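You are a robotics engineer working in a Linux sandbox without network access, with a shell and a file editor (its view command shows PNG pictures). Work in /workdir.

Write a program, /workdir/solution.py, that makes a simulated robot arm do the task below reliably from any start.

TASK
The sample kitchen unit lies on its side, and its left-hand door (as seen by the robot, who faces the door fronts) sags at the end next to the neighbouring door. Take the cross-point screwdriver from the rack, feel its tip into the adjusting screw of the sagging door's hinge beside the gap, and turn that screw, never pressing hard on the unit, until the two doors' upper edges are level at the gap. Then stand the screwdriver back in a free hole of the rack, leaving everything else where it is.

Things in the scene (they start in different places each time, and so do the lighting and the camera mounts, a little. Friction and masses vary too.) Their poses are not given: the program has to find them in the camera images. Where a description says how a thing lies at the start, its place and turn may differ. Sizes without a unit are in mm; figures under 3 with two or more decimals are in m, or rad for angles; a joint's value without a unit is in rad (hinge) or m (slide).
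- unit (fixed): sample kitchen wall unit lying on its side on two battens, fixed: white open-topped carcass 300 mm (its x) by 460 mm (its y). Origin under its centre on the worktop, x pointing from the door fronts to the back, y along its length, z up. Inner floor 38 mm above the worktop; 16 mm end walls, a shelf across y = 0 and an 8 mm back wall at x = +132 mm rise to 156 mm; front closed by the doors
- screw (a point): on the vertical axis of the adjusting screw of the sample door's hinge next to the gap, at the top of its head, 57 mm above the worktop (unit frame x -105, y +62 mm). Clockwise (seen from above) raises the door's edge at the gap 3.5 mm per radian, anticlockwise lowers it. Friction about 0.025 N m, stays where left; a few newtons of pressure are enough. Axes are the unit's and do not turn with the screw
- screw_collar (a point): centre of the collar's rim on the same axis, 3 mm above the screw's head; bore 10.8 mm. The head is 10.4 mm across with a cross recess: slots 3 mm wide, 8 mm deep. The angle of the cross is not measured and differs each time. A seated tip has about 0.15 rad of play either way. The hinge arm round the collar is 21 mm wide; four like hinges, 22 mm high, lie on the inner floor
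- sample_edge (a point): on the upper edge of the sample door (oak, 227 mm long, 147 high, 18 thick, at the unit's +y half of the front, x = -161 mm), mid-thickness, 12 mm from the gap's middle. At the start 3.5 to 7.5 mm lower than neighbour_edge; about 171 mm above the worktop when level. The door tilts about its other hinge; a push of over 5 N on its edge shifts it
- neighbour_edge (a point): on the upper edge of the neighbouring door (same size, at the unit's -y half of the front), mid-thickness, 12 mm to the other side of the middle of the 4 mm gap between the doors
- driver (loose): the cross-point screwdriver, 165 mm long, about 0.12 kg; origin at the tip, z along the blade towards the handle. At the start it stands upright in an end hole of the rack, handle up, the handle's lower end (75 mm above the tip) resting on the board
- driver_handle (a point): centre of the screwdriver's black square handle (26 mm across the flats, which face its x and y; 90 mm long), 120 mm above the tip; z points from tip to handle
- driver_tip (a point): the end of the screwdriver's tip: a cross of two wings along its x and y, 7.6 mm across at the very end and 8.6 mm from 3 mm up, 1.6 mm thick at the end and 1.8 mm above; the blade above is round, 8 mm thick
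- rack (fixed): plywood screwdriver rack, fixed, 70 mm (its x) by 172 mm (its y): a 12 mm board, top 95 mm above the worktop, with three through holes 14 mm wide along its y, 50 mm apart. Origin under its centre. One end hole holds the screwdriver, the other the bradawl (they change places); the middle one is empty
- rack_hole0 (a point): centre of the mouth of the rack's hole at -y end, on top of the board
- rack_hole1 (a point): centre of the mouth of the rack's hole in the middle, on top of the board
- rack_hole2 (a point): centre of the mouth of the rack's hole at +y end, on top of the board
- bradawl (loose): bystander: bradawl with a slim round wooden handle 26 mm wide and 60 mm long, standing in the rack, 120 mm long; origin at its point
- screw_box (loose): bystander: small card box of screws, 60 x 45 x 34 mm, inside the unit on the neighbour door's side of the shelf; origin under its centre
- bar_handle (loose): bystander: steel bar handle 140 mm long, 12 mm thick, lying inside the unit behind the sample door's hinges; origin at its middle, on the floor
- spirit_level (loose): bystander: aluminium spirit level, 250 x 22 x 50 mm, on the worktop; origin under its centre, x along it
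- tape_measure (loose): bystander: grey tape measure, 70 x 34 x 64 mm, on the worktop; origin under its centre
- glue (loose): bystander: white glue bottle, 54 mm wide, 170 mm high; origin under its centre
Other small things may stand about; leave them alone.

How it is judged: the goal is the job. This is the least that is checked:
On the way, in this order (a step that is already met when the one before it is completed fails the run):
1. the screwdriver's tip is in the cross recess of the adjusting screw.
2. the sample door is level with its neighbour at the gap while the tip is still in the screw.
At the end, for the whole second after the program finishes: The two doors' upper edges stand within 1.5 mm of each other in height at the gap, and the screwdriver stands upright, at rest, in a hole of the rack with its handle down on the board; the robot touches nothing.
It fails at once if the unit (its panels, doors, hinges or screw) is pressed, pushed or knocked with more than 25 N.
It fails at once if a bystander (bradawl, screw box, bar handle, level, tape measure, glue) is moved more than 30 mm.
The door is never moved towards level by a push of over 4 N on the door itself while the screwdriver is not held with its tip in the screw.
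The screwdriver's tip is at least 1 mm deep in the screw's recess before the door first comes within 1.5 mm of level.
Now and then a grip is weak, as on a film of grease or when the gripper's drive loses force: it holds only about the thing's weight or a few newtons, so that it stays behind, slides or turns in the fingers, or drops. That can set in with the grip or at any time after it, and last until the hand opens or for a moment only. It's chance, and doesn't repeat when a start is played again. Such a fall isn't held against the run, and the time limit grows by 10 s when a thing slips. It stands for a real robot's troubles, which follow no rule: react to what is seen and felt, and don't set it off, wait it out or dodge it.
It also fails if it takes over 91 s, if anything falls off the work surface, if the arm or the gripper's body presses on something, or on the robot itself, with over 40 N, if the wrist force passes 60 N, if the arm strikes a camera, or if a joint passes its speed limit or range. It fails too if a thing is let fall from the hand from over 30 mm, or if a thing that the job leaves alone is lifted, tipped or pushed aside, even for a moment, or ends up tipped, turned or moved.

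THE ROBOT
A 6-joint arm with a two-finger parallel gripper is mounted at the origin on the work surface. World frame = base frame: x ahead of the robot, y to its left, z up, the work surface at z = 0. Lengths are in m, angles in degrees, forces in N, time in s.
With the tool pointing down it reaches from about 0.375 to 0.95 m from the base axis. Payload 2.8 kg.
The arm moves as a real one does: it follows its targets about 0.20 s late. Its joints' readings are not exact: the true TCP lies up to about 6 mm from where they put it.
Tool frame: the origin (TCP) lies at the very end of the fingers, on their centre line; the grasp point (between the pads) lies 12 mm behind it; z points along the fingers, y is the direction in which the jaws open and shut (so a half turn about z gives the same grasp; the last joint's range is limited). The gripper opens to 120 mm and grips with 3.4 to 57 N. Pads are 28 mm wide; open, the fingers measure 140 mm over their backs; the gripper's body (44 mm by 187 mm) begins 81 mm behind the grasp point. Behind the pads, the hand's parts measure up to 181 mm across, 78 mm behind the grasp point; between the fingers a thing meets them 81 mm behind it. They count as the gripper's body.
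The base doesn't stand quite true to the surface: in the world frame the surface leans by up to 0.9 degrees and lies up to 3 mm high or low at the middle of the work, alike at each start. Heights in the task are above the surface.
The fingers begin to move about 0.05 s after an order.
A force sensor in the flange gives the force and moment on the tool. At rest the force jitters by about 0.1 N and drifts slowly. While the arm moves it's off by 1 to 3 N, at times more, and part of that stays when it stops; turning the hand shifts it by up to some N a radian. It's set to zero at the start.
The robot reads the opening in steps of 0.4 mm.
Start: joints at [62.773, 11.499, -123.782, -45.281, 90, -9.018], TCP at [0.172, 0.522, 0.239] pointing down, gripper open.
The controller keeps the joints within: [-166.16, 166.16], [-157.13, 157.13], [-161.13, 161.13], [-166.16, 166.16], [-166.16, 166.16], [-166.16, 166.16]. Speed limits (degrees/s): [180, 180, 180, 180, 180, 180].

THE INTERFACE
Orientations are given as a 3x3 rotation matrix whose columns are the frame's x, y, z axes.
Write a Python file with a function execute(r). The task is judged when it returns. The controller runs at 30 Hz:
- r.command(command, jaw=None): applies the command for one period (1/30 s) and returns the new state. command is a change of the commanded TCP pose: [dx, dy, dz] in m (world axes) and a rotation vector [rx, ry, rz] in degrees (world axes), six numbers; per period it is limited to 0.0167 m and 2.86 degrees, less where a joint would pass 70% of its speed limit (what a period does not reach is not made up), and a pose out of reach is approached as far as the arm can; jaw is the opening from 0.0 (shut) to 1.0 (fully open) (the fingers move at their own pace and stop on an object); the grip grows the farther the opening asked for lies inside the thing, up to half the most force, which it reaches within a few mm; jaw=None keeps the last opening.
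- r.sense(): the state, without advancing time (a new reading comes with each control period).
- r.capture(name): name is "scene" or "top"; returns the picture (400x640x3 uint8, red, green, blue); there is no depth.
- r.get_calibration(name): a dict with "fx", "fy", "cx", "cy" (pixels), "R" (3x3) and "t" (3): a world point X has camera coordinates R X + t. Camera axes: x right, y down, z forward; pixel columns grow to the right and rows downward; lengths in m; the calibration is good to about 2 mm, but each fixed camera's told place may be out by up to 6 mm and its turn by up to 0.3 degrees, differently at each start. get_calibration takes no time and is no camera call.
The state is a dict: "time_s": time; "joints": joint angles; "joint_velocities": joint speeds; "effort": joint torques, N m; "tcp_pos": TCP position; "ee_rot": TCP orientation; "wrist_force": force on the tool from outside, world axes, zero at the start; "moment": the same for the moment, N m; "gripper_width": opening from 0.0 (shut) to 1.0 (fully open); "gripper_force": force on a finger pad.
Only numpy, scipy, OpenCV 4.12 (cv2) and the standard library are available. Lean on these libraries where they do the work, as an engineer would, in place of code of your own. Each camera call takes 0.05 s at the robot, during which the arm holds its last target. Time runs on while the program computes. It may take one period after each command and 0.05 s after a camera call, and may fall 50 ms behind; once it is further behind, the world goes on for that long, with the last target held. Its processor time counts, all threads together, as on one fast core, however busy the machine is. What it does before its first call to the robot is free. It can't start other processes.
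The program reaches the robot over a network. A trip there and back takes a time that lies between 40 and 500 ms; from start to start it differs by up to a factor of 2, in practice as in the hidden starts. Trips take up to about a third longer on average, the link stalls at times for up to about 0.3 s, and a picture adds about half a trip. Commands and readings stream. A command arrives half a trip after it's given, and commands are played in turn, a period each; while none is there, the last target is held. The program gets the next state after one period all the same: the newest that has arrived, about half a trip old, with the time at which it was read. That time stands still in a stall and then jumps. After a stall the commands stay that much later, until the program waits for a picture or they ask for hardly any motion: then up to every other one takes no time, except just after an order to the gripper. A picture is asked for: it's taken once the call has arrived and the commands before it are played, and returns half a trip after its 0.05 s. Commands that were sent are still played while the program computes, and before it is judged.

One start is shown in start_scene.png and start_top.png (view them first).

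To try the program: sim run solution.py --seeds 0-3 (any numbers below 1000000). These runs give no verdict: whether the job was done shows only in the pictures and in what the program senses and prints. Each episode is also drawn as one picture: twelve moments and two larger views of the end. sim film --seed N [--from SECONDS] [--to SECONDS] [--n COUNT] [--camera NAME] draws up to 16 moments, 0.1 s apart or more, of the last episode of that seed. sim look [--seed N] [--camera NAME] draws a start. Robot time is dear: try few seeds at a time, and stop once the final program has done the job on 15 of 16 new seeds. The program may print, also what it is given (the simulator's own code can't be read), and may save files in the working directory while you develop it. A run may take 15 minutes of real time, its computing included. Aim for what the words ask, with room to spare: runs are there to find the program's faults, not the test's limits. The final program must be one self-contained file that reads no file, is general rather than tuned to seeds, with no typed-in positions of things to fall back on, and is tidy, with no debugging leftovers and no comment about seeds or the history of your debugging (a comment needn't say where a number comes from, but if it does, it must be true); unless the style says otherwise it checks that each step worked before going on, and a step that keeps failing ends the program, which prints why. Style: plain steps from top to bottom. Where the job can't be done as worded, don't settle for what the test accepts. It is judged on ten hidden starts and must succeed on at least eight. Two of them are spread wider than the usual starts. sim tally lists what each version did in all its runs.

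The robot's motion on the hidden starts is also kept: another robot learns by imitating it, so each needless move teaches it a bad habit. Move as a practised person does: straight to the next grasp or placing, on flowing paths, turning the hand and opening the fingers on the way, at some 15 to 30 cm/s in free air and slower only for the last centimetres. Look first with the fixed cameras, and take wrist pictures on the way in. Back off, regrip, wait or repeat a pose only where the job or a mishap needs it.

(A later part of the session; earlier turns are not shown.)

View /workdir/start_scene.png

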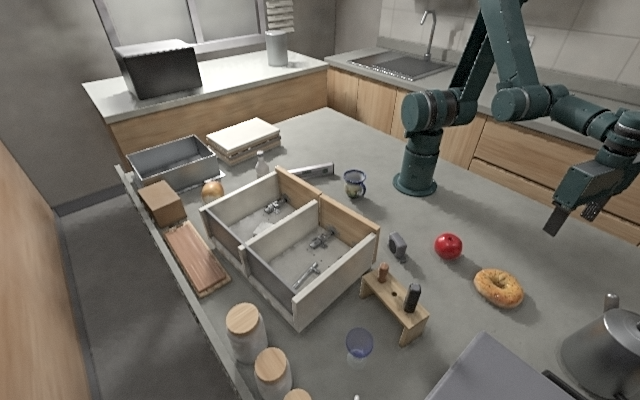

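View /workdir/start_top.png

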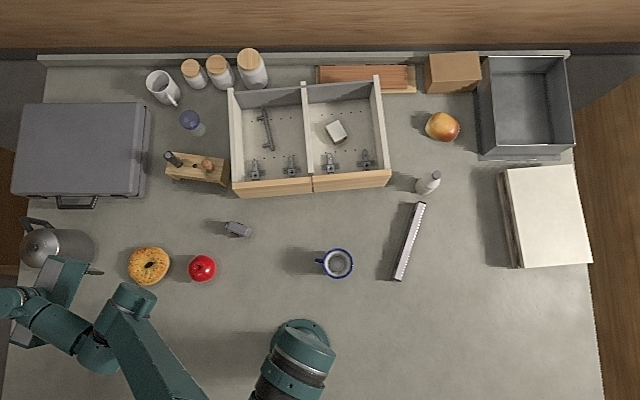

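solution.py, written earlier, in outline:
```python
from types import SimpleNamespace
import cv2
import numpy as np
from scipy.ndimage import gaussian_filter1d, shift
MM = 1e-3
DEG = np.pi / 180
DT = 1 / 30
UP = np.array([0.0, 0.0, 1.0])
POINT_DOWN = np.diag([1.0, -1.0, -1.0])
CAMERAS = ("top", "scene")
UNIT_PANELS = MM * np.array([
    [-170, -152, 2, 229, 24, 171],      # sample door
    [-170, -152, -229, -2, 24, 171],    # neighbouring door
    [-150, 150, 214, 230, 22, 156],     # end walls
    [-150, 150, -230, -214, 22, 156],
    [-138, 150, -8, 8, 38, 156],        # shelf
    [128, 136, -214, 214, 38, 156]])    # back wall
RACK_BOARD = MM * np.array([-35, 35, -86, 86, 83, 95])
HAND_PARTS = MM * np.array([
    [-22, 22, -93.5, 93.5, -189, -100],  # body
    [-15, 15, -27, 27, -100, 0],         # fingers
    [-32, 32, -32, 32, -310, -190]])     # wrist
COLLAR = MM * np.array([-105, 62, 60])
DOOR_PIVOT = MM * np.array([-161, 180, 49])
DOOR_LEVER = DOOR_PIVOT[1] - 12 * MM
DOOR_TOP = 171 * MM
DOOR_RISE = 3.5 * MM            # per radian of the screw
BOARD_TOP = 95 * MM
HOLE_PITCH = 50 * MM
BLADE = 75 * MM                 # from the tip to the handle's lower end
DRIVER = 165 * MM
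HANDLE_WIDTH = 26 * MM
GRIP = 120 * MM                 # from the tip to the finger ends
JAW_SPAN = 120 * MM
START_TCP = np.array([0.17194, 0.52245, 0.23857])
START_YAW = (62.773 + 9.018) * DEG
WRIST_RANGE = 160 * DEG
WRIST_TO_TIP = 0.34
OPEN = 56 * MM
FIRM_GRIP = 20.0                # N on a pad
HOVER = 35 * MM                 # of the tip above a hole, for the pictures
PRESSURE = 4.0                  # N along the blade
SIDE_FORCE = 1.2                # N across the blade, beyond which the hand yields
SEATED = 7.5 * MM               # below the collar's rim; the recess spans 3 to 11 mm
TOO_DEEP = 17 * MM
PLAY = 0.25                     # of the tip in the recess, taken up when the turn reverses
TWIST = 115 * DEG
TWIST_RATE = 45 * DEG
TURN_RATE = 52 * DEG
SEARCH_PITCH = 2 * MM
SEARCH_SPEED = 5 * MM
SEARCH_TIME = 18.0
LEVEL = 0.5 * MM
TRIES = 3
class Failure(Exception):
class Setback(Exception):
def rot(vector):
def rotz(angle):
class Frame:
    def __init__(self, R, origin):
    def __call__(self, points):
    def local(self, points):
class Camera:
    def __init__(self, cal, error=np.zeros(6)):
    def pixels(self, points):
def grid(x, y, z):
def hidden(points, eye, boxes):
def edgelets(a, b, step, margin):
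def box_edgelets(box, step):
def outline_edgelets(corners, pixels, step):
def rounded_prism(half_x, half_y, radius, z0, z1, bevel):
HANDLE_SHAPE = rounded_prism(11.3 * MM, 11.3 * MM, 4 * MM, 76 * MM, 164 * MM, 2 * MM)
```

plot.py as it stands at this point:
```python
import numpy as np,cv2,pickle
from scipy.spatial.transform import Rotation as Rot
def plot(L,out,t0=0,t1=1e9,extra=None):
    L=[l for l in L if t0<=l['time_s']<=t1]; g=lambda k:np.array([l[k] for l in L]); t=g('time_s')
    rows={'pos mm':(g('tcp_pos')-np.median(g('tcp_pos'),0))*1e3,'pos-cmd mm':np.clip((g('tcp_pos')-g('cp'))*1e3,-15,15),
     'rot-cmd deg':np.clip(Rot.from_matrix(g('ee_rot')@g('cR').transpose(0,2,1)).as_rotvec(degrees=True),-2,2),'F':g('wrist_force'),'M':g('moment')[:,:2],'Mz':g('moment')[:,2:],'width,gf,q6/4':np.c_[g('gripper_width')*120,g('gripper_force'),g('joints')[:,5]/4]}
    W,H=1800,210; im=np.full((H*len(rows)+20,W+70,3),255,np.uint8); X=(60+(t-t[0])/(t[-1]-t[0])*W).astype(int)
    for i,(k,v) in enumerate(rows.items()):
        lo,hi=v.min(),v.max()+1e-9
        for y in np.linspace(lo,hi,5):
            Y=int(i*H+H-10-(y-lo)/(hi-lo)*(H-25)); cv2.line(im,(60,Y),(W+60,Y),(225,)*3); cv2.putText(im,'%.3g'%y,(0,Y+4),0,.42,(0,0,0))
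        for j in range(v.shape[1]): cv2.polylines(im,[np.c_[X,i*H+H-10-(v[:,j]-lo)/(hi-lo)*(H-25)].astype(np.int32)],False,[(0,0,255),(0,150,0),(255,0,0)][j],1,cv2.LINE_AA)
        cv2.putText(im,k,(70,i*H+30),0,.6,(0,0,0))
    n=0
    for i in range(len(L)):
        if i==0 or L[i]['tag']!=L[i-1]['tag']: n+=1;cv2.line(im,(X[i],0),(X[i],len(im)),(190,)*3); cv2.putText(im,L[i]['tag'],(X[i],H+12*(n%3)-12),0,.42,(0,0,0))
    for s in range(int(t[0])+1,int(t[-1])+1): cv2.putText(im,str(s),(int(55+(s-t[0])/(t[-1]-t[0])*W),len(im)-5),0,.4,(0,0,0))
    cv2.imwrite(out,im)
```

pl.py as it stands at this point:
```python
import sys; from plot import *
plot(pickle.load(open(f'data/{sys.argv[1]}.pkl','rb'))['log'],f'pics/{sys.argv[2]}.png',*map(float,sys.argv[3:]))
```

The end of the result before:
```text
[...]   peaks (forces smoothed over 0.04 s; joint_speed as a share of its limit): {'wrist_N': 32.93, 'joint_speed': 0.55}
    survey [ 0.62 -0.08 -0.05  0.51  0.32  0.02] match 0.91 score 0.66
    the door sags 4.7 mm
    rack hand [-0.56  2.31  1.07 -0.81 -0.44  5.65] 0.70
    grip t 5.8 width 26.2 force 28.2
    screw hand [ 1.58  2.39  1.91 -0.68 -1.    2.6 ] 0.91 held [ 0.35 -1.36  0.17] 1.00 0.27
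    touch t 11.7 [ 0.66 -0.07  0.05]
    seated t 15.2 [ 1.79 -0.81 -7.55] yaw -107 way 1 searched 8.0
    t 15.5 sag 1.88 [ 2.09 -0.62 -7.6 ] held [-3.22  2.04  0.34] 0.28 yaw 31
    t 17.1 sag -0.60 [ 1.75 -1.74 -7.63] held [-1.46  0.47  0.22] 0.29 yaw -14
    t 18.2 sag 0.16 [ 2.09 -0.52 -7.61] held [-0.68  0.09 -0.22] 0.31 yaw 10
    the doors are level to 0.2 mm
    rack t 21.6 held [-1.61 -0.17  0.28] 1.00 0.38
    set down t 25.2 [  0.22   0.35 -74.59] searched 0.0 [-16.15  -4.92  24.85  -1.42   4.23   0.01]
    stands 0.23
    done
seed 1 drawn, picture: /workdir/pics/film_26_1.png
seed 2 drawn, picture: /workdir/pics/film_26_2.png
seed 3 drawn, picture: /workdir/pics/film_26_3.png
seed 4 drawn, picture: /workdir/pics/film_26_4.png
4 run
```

```bash
cd /workdir; python3 - <<'E'
s=open('plot.py').read()
s=s.replace("'pos mm':(g('tcp_pos')-np.median(g('tcp_pos'),0))*1e3","'pos mm':(g('tcp_pos')-np.median(g('tcp_pos'),0))*1e3 if extra is None else np.clip((g('tcp_pos')+g('ee_rot')@extra['tip']-extra['c'])*1e3,-14,7)").replace("-15,15","-5,5").replace(",-2,2)",",-.6,.6)")
open('plot.py','w').write(s)
E
cat > pt.py <<'E'
import sys; from plot import *
d=pickle.load(open(f'data/{sys.argv[1]}.pkl','rb'));plot(d['log'],f'pics/{sys.argv[2]}.png',*map(float,sys.argv[3:]),extra=d)
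E
python3 pt.py v_4 p 9.5 19; python3 pt.py v_3 q 45.5 54; mkdir -p keep; for s in 1 2 3 4; do cp data/v_$s.pkl keep/a_$s.pkl; done
```

View /workdir/pics/p.png

View /workdir/pics/q.png

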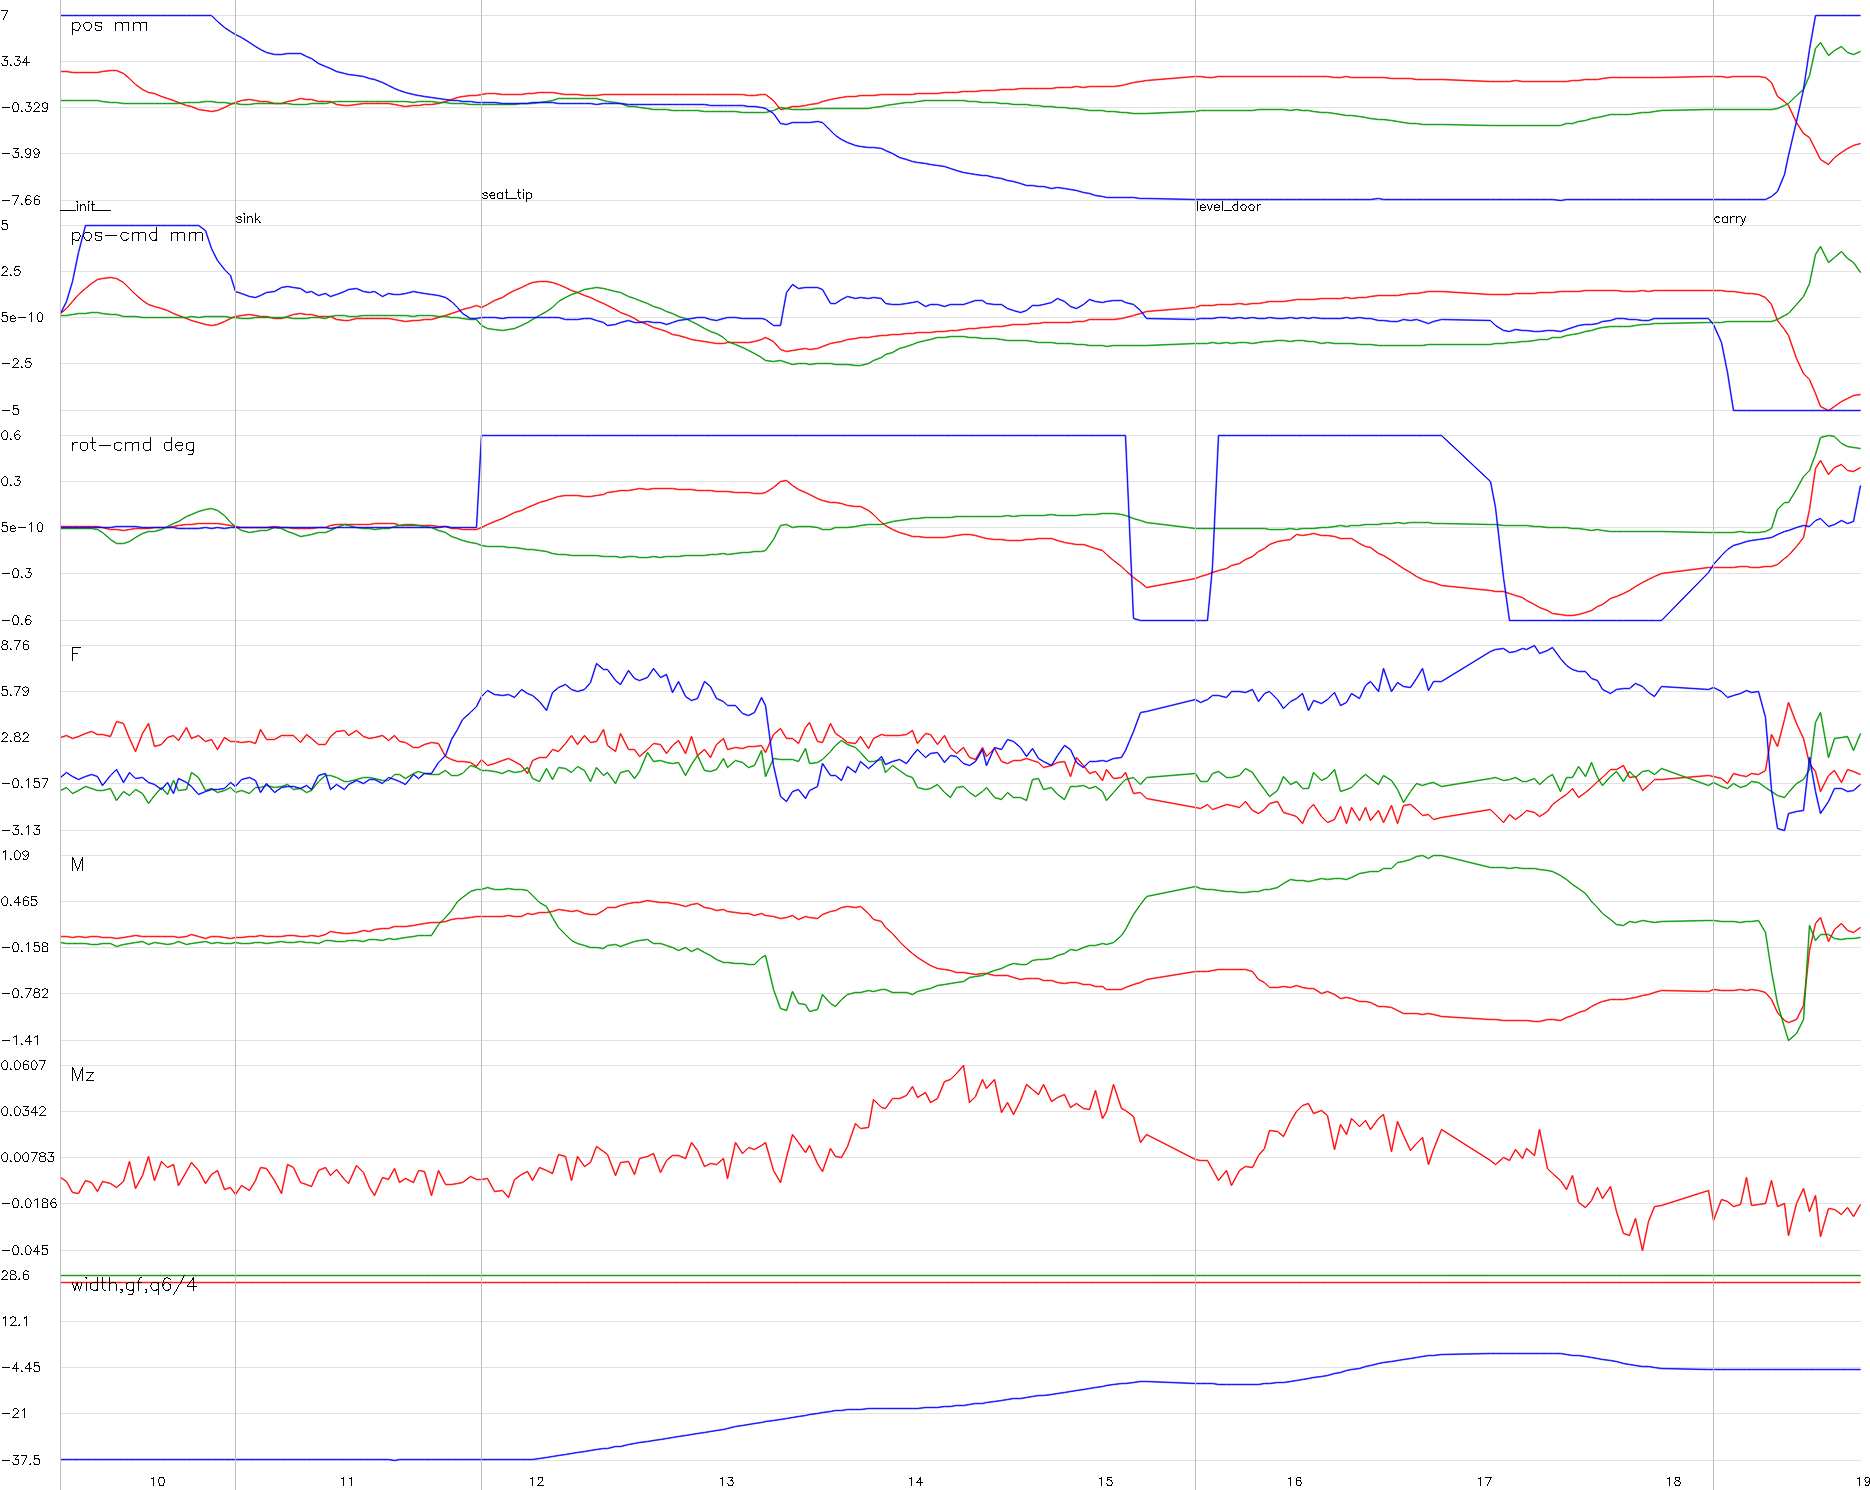

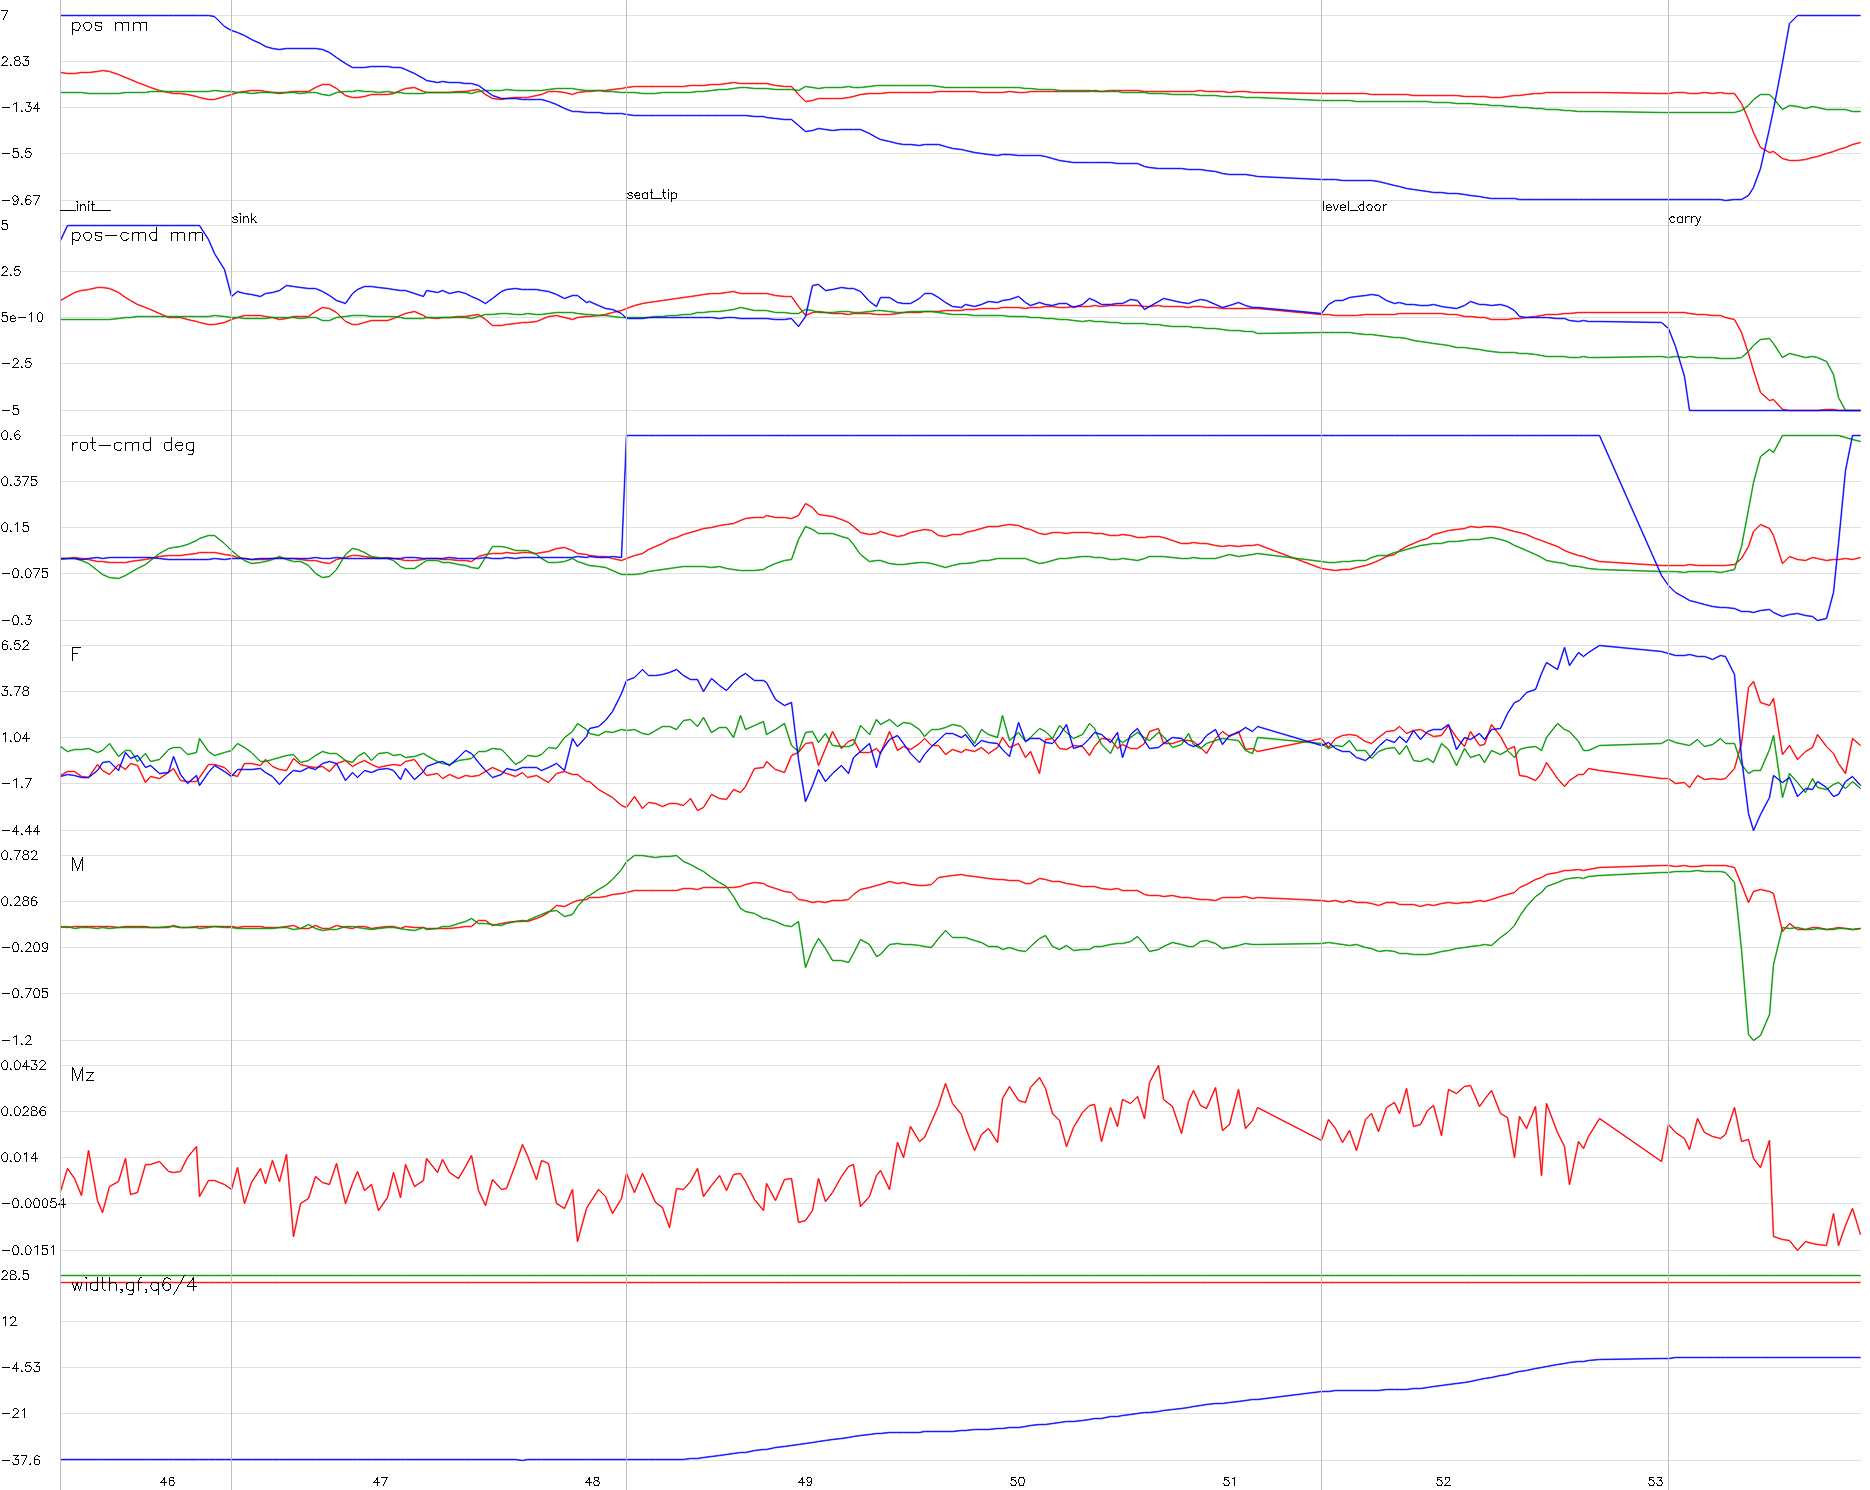

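```bash
cd /workdir; cat > t12.py <<'E'
from solution import *; import pickle,sys
np.set_printoptions(precision=2,suppress=True,linewidth=220)
def in_hand(across, along, swivel):
    R = rot([0, swivel, 0]) @ POINT_DOWN
    return Frame(R, np.array([across, 0, -12 * MM]) - R[:, 2] * (GRIP + 12 * MM + along))
T=[]
for f in sys.argv[1:]:
  d=pickle.load(open(f,'rb')); q=d['pics'][0]; w=survey([q['top'],q['scene']],d['cals']); c=w.cameras[1]; s0=measure_sag(q['scene'],w)
  far=Frame(np.eye(3),np.array([5.,5,5])); print(f,'sag0 %.2f final fixed line %.2f free %.2f'%(s0*1e3,1e3*measure_sag(d['pics'][-1]['scene'],w,far),1e3*measure_sag(d['pics'][-1]['scene'],w)))
  for q in d['pics'][1:]:
    if 'top' in q: h=find_hand([q['top'],q['scene']],w,q['s'])
    if q['tag']=='reach_for_driver': off=h.origin-q['s']['tcp_pos']
    if q['tag']=='rack_driver': h=Frame(q['s']['ee_rot'],q['s']['tcp_pos']+off)
    elif q['tag']!='seat_tip': continue
    z=-h.R[:,2]; x=np.cross(z,c.eye-h.origin); x/=np.linalg.norm(x)
    im=sample(q['scene'],c.pixels(h.origin+np.arange(-100,100)[None,:,None]*x/3e3+np.arange(100,-450,-1)[:,None,None]*z/3e3))[...,::-1].copy(); im[::10,100]=(0,0,255); im[[100,235,460],::5]=(0,255,0); T.append(im)
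    red=log_red(q['scene']); sh=grid(np.arange(-10,10,.5)[:,None]*MM,0,np.arange(-20,21,1)*MM).reshape(-1,3); o=[]
    for sw in np.arange(-10,11,2)*DEG:
        dr=in_hand(0,0,sw); e=outline_edgelets(HANDLE_SHAPE,c.pixels(h(dr(HANDLE_SHAPE))),2*MM); e=e[e[:,0,2]<GRIP-12*MM]
        o.append(outline_contrast(red,c.pixels(h(dr(e)+sh[:,None,None]))).max())
    print('  ',q['tag'],np.array(o))
T+=[T[0]*0]*(-len(T)%9)
cv2.imwrite('pics/h.png',np.vstack([np.hstack(T[i:i+9]) for i in range(0,len(T),9)]))
E
python3 t12.py keep/a_*.pkl
```

View /workdir/pics/h.png

```text
keep/a_1.pkl sag0 5.65 final fixed line 0.74 free 0.53
   seat_tip [0.27 0.29 0.31 0.32 0.34 0.36 0.32 0.3  0.29 0.27 0.26]
   rack_driver [0.3  0.3  0.31 0.35 0.32 0.31 0.31 0.32 0.33 0.33 0.33]
   seat_tip [0.31 0.33 0.35 0.36 0.41 0.41 0.37 0.35 0.33 0.31 0.29]
   rack_driver [0.32 0.33 0.33 0.4  0.42 0.42 0.41 0.39 0.37 0.34 0.33]
keep/a_2.pkl sag0 5.63 final fixed line -0.50 free -0.53
   seat_tip [0.34 0.35 0.35 0.35 0.35 0.35 0.35 0.35 0.35 0.35 0.35]
   rack_driver [0.37 0.38 0.39 0.39 0.39 0.39 0.4  0.4  0.4  0.39 0.4 ]
keep/a_3.pkl sag0 6.50 final fixed line -0.01 free -0.20
   seat_tip [0.3  0.32 0.33 0.35 0.36 0.35 0.34 0.33 0.31 0.29 0.27]
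   rack_driver [0.31 0.31 0.32 0.33 0.34 0.35 0.37 0.38 0.38 0.37 0.36]
   seat_tip [0.29 0.29 0.3  0.32 0.34 0.34 0.34 0.34 0.34 0.33 0.32]
   rack_driver [0.29 0.31 0.33 0.34 0.36 0.38 0.39 0.38 0.38 0.38 0.37]
keep/a_4.pkl sag0 4.75 final fixed line 0.49 free 0.39
   seat_tip [0.24 0.26 0.27 0.27 0.28 0.26 0.26 0.25 0.25 0.24 0.23]
   rack_driver [0.33 0.35 0.37 0.38 0.39 0.39 0.39 0.38 0.32 0.32 0.3 ]
```

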